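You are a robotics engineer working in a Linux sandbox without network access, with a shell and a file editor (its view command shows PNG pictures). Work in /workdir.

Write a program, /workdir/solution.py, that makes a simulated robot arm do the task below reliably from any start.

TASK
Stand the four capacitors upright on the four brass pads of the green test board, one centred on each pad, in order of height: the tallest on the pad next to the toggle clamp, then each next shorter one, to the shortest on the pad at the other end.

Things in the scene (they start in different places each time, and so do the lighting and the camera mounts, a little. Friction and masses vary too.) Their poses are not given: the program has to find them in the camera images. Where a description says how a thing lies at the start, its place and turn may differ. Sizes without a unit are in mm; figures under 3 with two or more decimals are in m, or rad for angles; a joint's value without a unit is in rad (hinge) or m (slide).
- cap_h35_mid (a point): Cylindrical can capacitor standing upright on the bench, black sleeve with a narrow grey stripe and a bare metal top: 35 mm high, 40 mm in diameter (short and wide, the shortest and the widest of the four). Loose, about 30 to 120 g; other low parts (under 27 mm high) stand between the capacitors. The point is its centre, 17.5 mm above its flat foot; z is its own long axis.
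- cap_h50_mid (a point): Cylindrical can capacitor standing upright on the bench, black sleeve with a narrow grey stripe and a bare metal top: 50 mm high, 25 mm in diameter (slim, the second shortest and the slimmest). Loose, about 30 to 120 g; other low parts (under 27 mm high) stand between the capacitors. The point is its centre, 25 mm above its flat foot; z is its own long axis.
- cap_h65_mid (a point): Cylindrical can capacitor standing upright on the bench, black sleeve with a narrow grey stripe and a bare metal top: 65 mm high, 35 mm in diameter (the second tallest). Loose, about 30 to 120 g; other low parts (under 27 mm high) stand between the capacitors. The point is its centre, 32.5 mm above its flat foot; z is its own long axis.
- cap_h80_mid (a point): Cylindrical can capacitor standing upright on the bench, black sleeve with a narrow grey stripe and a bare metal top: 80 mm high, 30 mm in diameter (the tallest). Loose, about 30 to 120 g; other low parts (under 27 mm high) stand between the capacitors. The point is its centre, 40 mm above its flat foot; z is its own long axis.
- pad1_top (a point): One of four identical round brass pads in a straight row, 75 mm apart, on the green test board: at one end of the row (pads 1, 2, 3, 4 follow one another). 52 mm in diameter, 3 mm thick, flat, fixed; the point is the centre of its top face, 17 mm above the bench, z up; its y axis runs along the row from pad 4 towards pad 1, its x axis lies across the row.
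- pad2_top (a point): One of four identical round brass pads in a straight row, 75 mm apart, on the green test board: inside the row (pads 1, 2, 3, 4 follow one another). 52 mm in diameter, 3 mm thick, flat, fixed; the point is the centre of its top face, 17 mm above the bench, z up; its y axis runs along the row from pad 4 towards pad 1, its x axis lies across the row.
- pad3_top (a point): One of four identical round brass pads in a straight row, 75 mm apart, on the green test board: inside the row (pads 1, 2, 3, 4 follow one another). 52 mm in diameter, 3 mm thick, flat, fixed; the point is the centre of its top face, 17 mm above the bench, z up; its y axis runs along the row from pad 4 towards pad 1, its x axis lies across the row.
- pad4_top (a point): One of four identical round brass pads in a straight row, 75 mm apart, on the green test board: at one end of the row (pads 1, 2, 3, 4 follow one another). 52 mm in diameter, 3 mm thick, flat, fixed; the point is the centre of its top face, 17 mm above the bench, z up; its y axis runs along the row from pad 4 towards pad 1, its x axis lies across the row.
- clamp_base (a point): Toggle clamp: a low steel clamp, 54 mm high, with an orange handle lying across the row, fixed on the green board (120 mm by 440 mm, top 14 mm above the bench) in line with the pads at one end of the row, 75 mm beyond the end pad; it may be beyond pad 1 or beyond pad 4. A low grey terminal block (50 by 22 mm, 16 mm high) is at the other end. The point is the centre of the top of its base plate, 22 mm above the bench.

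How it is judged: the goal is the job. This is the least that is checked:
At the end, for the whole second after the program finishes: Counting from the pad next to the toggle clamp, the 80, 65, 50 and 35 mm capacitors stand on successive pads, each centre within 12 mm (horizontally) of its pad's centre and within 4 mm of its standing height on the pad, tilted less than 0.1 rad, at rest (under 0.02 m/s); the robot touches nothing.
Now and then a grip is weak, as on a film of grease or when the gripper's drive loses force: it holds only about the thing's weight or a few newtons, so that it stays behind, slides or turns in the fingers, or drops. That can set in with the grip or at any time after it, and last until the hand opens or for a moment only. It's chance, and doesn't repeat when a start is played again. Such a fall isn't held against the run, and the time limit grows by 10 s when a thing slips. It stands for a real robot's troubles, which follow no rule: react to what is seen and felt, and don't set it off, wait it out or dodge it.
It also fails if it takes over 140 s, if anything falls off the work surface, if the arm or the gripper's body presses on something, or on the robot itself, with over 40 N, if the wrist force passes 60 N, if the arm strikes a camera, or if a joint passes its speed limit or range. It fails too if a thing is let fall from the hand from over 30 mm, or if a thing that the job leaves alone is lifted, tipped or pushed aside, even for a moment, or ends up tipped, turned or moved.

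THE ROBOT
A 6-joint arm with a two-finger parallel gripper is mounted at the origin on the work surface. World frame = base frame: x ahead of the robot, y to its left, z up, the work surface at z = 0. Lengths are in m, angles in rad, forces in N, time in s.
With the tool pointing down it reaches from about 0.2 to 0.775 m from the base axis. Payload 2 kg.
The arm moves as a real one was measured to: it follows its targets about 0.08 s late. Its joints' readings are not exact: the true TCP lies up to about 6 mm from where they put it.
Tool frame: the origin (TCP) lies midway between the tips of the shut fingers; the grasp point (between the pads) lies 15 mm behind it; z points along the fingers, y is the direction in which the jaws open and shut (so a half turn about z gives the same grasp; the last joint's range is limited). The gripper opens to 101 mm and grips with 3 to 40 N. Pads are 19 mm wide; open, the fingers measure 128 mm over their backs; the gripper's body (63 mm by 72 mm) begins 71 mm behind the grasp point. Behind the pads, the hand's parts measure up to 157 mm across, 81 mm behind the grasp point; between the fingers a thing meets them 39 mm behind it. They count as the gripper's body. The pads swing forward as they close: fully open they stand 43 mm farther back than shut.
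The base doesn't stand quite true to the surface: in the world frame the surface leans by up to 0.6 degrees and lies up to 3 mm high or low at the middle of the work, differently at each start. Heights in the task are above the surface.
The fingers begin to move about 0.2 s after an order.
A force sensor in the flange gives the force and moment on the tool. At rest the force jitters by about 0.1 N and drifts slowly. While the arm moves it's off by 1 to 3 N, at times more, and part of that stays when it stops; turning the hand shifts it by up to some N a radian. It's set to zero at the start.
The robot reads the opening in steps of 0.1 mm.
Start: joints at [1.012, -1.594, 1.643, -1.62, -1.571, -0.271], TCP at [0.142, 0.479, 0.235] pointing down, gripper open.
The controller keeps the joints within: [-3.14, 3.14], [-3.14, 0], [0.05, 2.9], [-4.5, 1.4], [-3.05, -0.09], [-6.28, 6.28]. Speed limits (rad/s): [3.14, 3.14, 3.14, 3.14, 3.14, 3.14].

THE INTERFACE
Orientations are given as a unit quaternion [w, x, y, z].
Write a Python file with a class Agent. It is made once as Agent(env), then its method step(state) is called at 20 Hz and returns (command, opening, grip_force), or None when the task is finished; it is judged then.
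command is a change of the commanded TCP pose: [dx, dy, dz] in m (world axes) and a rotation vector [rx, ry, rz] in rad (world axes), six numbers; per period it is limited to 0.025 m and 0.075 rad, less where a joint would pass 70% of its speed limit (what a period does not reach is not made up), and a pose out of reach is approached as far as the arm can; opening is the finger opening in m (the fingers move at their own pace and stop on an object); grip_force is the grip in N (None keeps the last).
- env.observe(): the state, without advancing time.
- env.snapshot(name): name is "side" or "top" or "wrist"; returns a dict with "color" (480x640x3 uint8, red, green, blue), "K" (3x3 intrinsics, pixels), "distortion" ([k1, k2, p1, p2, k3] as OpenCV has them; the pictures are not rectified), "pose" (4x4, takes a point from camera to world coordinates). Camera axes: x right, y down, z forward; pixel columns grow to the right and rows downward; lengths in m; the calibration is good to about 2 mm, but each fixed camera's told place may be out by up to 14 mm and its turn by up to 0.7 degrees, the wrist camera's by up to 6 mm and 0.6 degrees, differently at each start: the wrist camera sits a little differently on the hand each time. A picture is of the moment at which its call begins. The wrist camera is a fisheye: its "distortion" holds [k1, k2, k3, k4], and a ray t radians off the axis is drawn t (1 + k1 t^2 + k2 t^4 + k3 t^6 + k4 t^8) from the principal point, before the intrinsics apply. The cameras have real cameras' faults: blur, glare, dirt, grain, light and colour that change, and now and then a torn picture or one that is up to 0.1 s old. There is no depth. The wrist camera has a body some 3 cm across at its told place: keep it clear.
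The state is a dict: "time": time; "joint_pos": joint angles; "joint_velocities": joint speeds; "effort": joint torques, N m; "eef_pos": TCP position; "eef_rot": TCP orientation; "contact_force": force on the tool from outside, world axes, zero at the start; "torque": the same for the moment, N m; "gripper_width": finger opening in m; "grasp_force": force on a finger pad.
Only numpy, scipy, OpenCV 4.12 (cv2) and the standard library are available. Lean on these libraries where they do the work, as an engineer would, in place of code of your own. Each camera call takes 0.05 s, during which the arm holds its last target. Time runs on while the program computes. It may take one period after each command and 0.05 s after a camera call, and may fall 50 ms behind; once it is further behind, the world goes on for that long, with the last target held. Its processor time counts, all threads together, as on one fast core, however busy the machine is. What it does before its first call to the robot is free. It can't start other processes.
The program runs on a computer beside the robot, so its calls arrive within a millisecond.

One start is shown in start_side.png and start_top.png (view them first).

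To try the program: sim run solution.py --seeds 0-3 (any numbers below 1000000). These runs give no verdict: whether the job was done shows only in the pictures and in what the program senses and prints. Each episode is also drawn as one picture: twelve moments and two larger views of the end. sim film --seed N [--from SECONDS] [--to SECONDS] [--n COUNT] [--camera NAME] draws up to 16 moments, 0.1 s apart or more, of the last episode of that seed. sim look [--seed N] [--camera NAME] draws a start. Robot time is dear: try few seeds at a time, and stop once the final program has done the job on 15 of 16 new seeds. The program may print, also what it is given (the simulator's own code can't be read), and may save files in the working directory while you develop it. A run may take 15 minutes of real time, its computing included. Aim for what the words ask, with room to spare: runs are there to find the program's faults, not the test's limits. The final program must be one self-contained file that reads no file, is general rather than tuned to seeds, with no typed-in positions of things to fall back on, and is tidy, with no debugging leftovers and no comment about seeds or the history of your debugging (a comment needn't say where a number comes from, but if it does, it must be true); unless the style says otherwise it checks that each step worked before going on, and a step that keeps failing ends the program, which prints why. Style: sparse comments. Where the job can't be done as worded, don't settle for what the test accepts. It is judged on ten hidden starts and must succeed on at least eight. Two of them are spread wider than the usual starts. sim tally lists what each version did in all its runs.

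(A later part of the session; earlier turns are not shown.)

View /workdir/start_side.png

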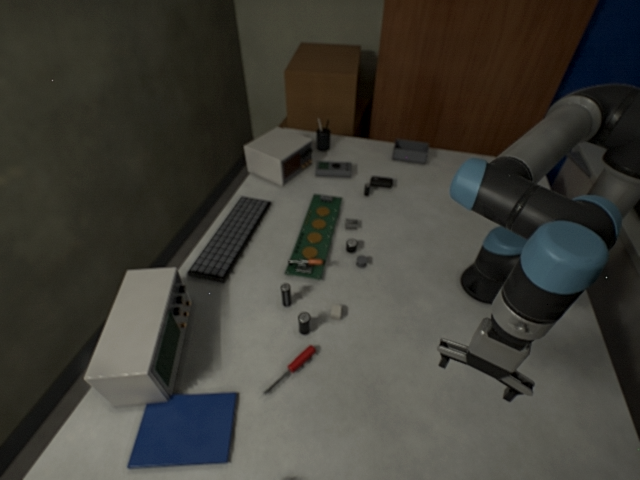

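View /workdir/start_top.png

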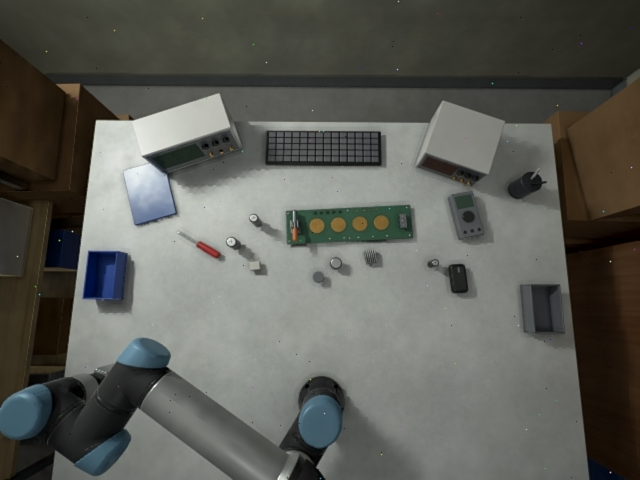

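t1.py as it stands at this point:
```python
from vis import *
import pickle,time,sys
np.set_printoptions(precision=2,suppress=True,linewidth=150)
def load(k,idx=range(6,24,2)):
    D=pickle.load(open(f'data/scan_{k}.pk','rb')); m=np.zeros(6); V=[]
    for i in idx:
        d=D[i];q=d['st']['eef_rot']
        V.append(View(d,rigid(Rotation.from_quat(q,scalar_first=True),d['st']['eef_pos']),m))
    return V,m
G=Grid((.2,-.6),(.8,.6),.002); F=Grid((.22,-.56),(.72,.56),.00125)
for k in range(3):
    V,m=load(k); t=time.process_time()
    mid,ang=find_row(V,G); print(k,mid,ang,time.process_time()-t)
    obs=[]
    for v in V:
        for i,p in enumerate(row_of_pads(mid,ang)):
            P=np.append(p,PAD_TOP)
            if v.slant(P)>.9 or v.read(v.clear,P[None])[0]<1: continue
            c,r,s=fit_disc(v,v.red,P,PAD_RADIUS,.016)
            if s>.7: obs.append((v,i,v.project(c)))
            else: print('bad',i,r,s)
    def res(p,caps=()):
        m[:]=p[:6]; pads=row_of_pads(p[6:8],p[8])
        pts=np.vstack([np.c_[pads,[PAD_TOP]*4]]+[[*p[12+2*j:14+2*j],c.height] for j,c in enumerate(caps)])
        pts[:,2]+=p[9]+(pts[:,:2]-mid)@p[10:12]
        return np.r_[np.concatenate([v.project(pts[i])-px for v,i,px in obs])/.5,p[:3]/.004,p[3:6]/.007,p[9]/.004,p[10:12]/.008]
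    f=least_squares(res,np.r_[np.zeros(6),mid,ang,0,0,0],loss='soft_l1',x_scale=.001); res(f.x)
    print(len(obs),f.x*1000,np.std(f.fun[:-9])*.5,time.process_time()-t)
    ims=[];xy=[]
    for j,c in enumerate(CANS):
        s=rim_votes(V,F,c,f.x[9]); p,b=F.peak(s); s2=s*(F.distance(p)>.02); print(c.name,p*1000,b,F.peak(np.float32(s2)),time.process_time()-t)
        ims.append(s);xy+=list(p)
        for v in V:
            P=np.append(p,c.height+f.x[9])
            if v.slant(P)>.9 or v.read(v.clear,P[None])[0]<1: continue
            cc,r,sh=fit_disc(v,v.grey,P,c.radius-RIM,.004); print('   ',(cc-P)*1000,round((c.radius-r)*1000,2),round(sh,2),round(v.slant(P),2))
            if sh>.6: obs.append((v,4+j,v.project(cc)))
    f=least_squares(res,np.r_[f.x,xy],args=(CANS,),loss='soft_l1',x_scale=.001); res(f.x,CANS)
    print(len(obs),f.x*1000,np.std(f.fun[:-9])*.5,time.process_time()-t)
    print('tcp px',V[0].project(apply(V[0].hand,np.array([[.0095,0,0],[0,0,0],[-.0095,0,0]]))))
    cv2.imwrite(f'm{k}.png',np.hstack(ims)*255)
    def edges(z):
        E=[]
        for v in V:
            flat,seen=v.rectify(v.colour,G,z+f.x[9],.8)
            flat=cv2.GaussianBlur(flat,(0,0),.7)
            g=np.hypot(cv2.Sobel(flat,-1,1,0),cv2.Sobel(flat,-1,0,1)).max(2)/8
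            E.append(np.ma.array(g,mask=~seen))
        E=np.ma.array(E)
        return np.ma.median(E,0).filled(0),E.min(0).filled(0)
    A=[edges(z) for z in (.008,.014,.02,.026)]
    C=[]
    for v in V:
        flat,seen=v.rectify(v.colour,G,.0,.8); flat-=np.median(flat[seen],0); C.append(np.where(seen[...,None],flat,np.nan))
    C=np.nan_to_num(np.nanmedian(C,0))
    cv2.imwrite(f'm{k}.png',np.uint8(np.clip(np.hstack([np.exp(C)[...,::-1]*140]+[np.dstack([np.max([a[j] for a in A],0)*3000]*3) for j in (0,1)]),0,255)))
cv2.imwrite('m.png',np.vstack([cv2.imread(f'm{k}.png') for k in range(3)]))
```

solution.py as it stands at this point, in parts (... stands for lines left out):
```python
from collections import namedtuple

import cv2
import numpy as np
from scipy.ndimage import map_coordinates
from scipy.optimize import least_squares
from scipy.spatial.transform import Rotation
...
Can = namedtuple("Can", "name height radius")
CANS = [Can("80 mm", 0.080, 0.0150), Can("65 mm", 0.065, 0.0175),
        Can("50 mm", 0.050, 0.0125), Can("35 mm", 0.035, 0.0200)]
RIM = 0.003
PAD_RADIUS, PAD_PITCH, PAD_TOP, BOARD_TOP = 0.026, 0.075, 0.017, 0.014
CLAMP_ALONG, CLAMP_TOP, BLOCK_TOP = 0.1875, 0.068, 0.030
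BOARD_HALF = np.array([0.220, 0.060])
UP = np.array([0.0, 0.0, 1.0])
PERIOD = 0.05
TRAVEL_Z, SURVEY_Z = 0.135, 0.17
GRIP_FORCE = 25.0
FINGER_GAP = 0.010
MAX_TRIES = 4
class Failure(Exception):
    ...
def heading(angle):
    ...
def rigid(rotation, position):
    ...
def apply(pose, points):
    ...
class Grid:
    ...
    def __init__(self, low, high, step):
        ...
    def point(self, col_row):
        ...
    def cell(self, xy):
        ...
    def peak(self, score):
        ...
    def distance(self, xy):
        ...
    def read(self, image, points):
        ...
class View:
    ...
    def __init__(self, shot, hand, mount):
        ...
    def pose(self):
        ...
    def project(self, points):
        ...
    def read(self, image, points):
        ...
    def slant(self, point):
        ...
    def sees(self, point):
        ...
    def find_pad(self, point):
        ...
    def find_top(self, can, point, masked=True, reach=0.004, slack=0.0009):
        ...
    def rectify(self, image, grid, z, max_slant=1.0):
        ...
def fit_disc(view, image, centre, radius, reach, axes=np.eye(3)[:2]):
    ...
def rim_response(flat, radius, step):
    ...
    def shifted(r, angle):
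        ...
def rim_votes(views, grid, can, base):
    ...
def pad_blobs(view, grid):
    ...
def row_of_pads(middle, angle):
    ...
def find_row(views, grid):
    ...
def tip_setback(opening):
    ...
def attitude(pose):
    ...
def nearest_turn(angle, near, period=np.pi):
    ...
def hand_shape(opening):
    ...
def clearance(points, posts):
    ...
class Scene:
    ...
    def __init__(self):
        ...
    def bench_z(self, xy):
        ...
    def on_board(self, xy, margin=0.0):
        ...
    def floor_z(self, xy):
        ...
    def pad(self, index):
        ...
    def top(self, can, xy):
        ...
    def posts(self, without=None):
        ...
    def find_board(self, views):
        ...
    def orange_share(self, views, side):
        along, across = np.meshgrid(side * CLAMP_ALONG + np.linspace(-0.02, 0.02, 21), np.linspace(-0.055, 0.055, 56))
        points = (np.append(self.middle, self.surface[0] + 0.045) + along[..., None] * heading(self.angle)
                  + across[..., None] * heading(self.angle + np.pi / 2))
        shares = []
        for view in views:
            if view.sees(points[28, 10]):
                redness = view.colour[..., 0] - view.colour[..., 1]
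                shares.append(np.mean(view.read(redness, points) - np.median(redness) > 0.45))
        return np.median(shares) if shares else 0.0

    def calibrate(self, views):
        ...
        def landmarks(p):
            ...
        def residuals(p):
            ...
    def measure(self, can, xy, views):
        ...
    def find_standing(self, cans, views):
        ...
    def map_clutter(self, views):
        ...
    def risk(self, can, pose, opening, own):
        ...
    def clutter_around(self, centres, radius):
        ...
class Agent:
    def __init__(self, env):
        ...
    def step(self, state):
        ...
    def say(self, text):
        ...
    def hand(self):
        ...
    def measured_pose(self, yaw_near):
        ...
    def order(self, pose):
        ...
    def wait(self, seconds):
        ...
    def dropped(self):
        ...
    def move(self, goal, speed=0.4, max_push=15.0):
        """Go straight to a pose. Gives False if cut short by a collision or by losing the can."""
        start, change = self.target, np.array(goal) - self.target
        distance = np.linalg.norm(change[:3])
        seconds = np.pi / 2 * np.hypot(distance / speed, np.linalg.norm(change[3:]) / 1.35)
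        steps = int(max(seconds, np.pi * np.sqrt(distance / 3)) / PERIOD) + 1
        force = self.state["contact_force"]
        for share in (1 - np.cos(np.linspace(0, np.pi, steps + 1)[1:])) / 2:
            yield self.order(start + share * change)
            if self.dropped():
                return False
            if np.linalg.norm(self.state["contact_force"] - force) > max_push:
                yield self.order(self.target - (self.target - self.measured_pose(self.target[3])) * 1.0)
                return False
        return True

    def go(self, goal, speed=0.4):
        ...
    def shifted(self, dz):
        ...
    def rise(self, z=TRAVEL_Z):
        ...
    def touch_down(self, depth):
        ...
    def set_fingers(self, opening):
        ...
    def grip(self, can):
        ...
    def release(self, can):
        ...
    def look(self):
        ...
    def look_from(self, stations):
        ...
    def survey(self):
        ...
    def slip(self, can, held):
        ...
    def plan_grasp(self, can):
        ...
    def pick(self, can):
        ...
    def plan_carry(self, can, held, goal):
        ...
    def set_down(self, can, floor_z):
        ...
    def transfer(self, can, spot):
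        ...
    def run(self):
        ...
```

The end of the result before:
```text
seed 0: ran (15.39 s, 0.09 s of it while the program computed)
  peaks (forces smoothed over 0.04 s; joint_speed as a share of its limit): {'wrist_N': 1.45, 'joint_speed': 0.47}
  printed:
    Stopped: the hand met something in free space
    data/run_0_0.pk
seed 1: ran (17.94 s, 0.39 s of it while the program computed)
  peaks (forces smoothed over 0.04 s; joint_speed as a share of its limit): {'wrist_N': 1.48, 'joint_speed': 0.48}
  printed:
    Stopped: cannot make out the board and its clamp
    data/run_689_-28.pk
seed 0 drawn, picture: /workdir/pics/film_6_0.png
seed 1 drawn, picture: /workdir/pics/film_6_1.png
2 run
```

```bash
cd /workdir; cat > off.py <<'E'
from solution import *
import pickle
np.set_printoptions(precision=3,suppress=True,linewidth=200)
def load(n):
    rec,log,S=pickle.load(open(n,'rb')); sc=Scene()
    V=[View(dict(color=c,K=K,distortion=D,pose=t),h,sc.mount) for _,c,K,D,t,h,m in rec]
    return sc,V,rec,log,S
def sheet(I,cols=3,name='m.png'):
    I=[np.ascontiguousarray(i[...,::-1]) for i in I]; I+= [I[0]*0]*(-len(I)%cols)
    cv2.imwrite(name,np.vstack([np.hstack(I[i:i+cols]) for i in range(0,len(I),cols)]))
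E
python3 -c "
from off import *
sc,V,rec,log,S=load('data/run_0_0.pk'); print(log[-15:,:9])
sc,V,rec,log,S=load('data/run_689_-28.pk'); sheet([r[1] for r in rec]); print(sc.find_board(V), sc.calibrate(V),[sc.orange_share(V,s) for s in (1,-1)])
"
```

View /workdir/m.png

```text
[[13.392  0.543 -0.097  0.17   4.133 -2.36   0.062  0.1    0.   ]
 [13.442  0.543 -0.097  0.17   2.699 -1.2    0.072  0.1    0.   ]
 [13.492  0.543 -0.097  0.17   2.318 -1.373 -0.149  0.1    0.   ]
 [13.542  0.543 -0.097  0.17   2.638 -0.914 -0.299  0.1    0.   ]
 [13.592  0.543 -0.097  0.17   2.755 -1.433 -0.443  0.1    0.   ]
 [13.642  0.543 -0.097  0.17   1.753 -1.577 -0.709  0.1    0.   ]
 [13.692  0.543 -0.097  0.17   2.115 -0.336  0.307  0.1    0.   ]
 [13.742  0.543 -0.097  0.17   1.51  -0.701  0.129  0.1    0.   ]
 [13.792  0.543 -0.097  0.17   0.556 -1.049  0.327  0.1    0.   ]
 [13.842  0.543 -0.097  0.17   0.367 -0.746  0.111  0.1    0.   ]
 [13.892  0.543 -0.097  0.17   0.378  0.012 -0.228  0.1    0.   ]
 [13.942  0.543 -0.097  0.17  -0.865 -0.286 -0.162  0.1    0.   ]
 [13.992  0.543 -0.097  0.17  -0.502 -0.057  0.79   0.1    0.   ]
 [14.042  0.543 -0.097  0.17  -0.547  0.329  0.017  0.1    0.   ]
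 [14.092  0.543 -0.097  0.17  -0.927 -0.175 -0.015  0.1    0.   ]]
False True [np.float64(0.003401360544217687), np.float64(0.0)]
```

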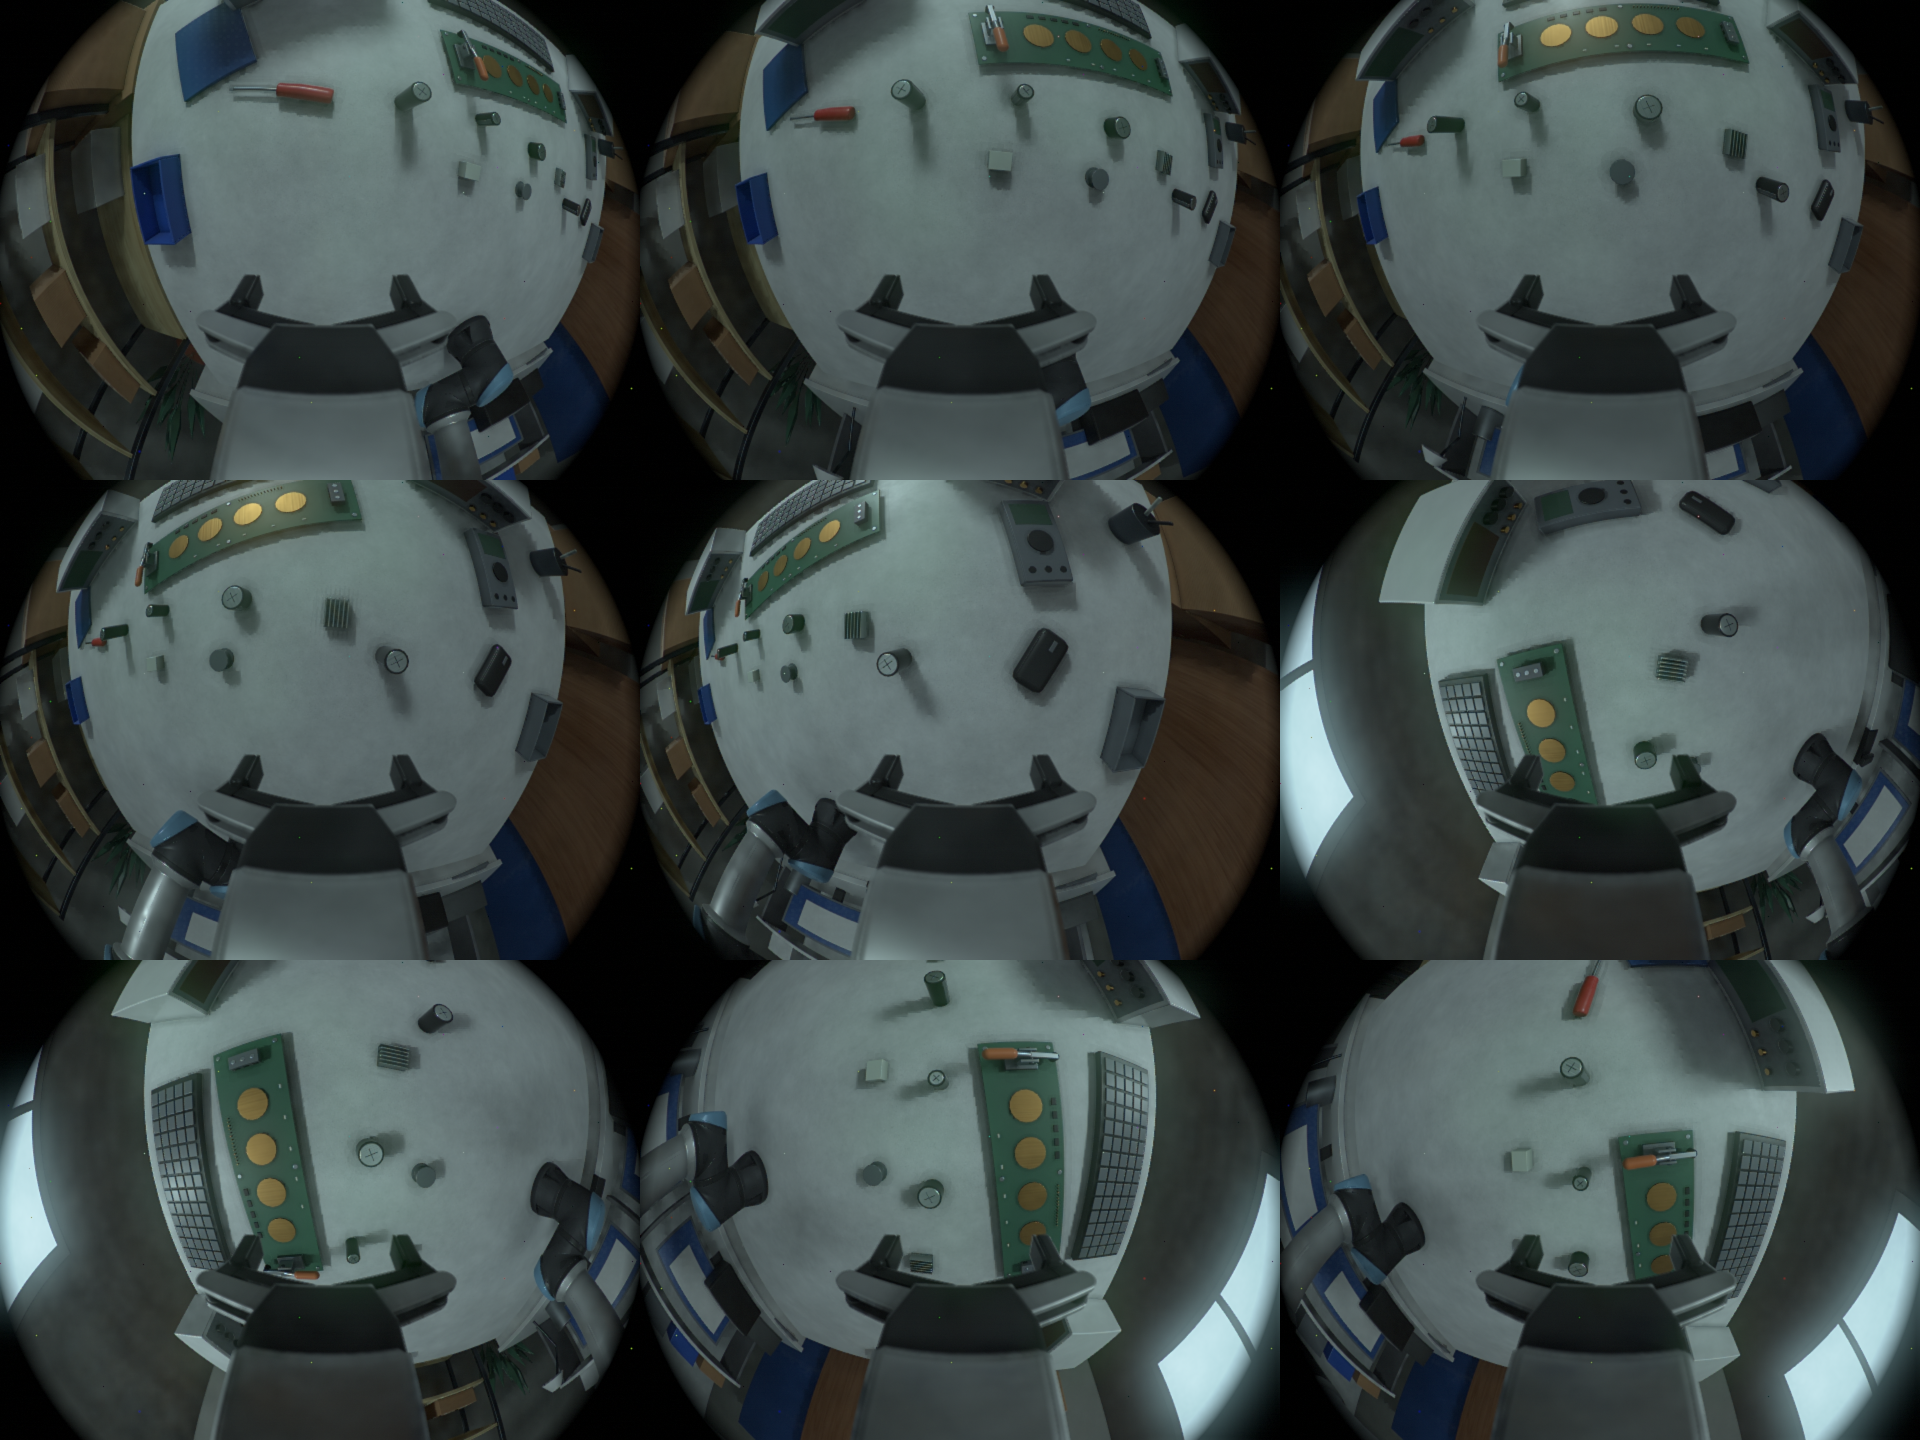

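```bash
cd /workdir; python3 - <<'E'
s=open('solution.py').read()
s=s.replace("np.linspace(-0.055, 0.055, 56))","np.linspace(-0.07, 0.07, 57))")
s=s.replace("np.median(redness) > 0.45))","np.median(redness) > 0.2))")
s=s.replace("return np.median(shares) if shares","return np.mean(shares) if shares")
s=s.replace("from collections import namedtuple","from collections import deque, namedtuple")
s=s.replace('''        force = self.state["contact_force"]
        for share''','''        forces = deque([self.state["contact_force"]], maxlen=6)
        for share''')
s=s.replace('''            if np.linalg.norm(self.state["contact_force"] - force) > max_push:
                yield self.order(self.target - (self.target - self.measured_pose(self.target[3])) * 1.0)
''','''            forces.append(self.state["contact_force"])
            if np.linalg.norm(forces[-1] - forces[0]) > max_push:
                yield self.order(self.measured_pose(self.target[3]))
''')
open('solution.py','w').write(s)
E
python3 -c "
from off import *
sc,V,rec,log,S=load('data/run_0_0.pk'); print(np.linalg.norm(log[6:,4:7]-log[:-6,4:7],axis=1).max())
sc,V,rec,log,S=load('data/run_689_-28.pk');print(sc.find_board(V), sc.calibrate(V),[sc.orange_share(V,s) for s in (1,-1)])
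print(np.linalg.norm(log[6:,4:7]-log[:-6,4:7],axis=1).max())
for k in range(3):
    D=pickle.load(open(f'data/scan_{k}.pk','rb')); sc=Scene()
    V=[View(d,rigid(Rotation.from_quat(d['st']['eef_rot'],scalar_first=True),d['st']['eef_pos']),sc.mount) for d in D[6:24:2]]
    print(sc.find_board(V),[sc.orange_share(V,s) for s in (1,-1)])
"; cat solution.py tail.py > dev.py; sim run dev.py --seeds 0-1
```

```text
4.52290627290366
True True [np.float64(0.13065998329156225), np.float64(0.0)]
4.1729084826887375
True [np.float64(0.14014202172096907), np.float64(0.0003580379520229144)]
True [np.float64(0.14995822890559732), np.float64(0.000278473962684489)]
True [np.float64(0.1443191311612364), np.float64(0.0)]
seed 0: ran (59.18 s, 3.12 s of it while the program computed)
  peaks (forces smoothed over 0.04 s; joint_speed as a share of its limit): {'wrist_N': 7.9, 'joint_speed': 0.47}
  printed:
     16.2 s  DBG [-2.069 -3.678  1.859  2.988 -1.156  8.658] [3.527 0.827 4.512] [ 0.643 -0.097] 1.4196243014548169 {Can(name='65 mm', height=0.065, radius=0.0175): array([0.484, 0.179]), Can(name='50 mm', height=0.05, radius=0.0125): array([ 0.454, -0.175]), Can(name='35 mm', height=0.035, radius=0.02): array([ 0.456, -0.036]), Can(name='80 mm', height=0.08, radius=0.015): array([0.505, 0.299])}
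     21.1 s  DBG correction [0.121 0.024] yaw 81
     22.8 s  DBG held [ -0.113   1.048 -34.946] True w 0.029432
     23.8 s  DBG slip -0.00029125015239548496 way 3 z 0.094
     26.5 s  DBG slip -0.0001921867609963393 way 3 z 0.094
     28.1 s  DBG touch True -3.1
     29.5 s  DBG placed [-1.052  0.481 80.   ]
     31.5 s  DBG correction [ 0.625 -0.102] yaw 81
     33.3 s  DBG held [ -0.055   0.955 -35.748] True w 0.034215999999999996
     34.2 s  DBG slip 1.885380482628818e-05 way 3 z 0.078
     36.7 s  DBG slip 2.5115675036699314e-05 way 3 z 0.078
     38.0 s  DBG touch True -0.0
     39.4 s  DBG placed [-0.576  0.241 65.   ]
     41.5 s  DBG correction [ 1.    -0.137] yaw 81
     43.3 s  DBG held [  0.07    0.888 -34.014] True w 0.024128
     44.2 s  DBG slip -1.4326427041293222e-05 way 2 z 0.064
     45.8 s  DBG slip 5.6971569254139764e-05 way 2 z 0.064
     47.1 s  DBG touch True 0.3
     48.5 s  DBG placed [-1.032 -0.164 50.   ]
     50.6 s  DBG correction [ 0.997 -0.195] yaw 81
     52.2 s  DBG held [  0.051   0.881 -26.819] True w 0.039104
     53.2 s  DBG slip 5.9882473818152065e-05 way 2 z 0.056
     55.1 s  DBG slip -0.00010878278398108662 way 2 z 0.056
     56.4 s  DBG touch True 0.4
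     57.8 s  DBG placed [-0.854 -0.237 35.   ]
    data/run_643_-97.pk
seed 1: ran (65.78 s, 3.57 s of it while the program computed)
  peaks (forces smoothed over 0.04 s; joint_speed as a share of its limit): {'wrist_N': 7.75, 'joint_speed': 0.48}
  printed:
     16.4 s  DBG [ 5.027 -1.327  0.728  5.712 -7.27   5.6  ] [ 1.222 -2.945 -1.346] [ 0.689 -0.028] 1.6989895265090733 {Can(name='65 mm', height=0.065, radius=0.0175): array([ 0.418, -0.291]), Can(name='35 mm', height=0.035, radius=0.02): array([ 0.523, -0.057]), Can(name='50 mm', height=0.05, radius=0.0125): array([0.545, 0.121]), Can(name='80 mm', height=0.08, radius=0.015): array([0.544, 0.28 ])}
     21.4 s  DBG correction [0.463 0.174] yaw 97
     23.1 s  DBG held [ -0.117   1.314 -34.82 ] True w 0.029119999999999997
     25.0 s  DBG slip -0.0001253416155131068 way 2 z 0.161
     26.9 s  DBG slip -0.00016792181059065853 way 2 z 0.161
     29.6 s  DBG touch True -0.5
     31.0 s  DBG placed [-0.372  0.492 80.   ]
     34.4 s  DBG correction [ 0.125 -1.217] yaw 27
     36.2 s  DBG held [ -0.162   1.193 -35.751] True w 0.034215999999999996
     37.2 s  DBG slip 2.718233541258025e-05 way 2 z 0.075
     40.4 s  DBG slip -1.9738170259679666e-05 way 2 z 0.075
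     41.8 s  DBG touch True -0.4
     43.2 s  DBG placed [-0.352  0.053 65.   ]
     45.8 s  DBG correction [-0.32  -0.423] yaw 37
     47.5 s  DBG held [ -0.207   1.29  -34.004] True w 0.024128
     48.5 s  DBG slip 2.1382267607547578e-05 way 3 z 0.062
     51.2 s  DBG slip 5.6838491366908994e-05 way 3 z 0.062
     52.6 s  DBG touch True -0.5
     54.0 s  DBG placed [-0.639  0.261 50.   ]
     56.9 s  DBG correction [-0.056 -0.743] yaw 27
     58.4 s  DBG held [ -0.126   1.174 -26.801] True w 0.039
     59.4 s  DBG slip 0.00010385861451136374 way 2 z 0.055
     61.6 s  DBG slip 2.239870470662625e-05 way 2 z 0.055
     63.0 s  DBG touch True -0.2
     64.4 s  DBG placed [-0.705  0.202 35.   ]
    data/run_689_-28.pk
seed 0 drawn, picture: /workdir/pics/film_8_0.png
seed 1 drawn, picture: /workdir/pics/film_8_1.png
2 run
```

View /workdir/pics/film_8_0.png

```bash
cd /workdir; python3 -c "
from off import *
sc,V,rec,log,S=load('data/run_643_-97.pk'); sheet([cv2.resize(r[1][150:350,200:460],None,fx=1.45,fy=1.45) for r in rec[9:]],5)
print(log[(log[:,0]>21.9)&(log[:,0]<28.6),:9])
"
```

View /workdir/m.png

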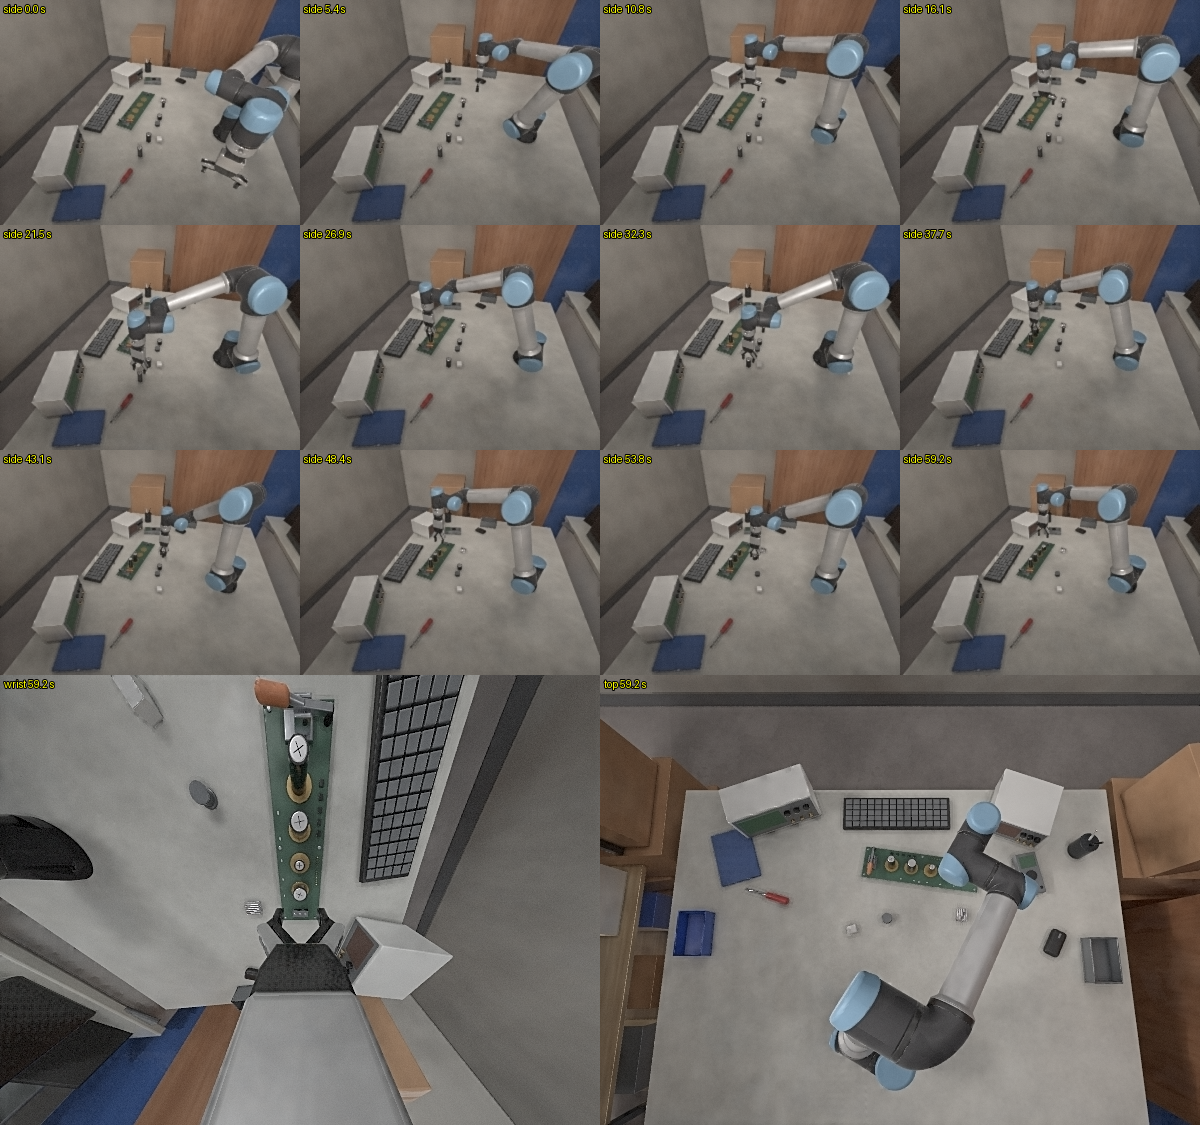

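```text
[[21.925  0.505  0.299 ...  0.949  0.05   0.   ]
 [21.975  0.505  0.299 ...  0.5    0.05   0.   ]
 [22.025  0.505  0.299 ...  0.23   0.05   0.   ]
 ...
 [28.475  0.659  0.014 ...  0.7    0.047  0.   ]
 [28.525  0.659  0.014 ...  0.276  0.05   0.   ]
 [28.575  0.659  0.014 ...  0.578  0.05   0.   ]]
```

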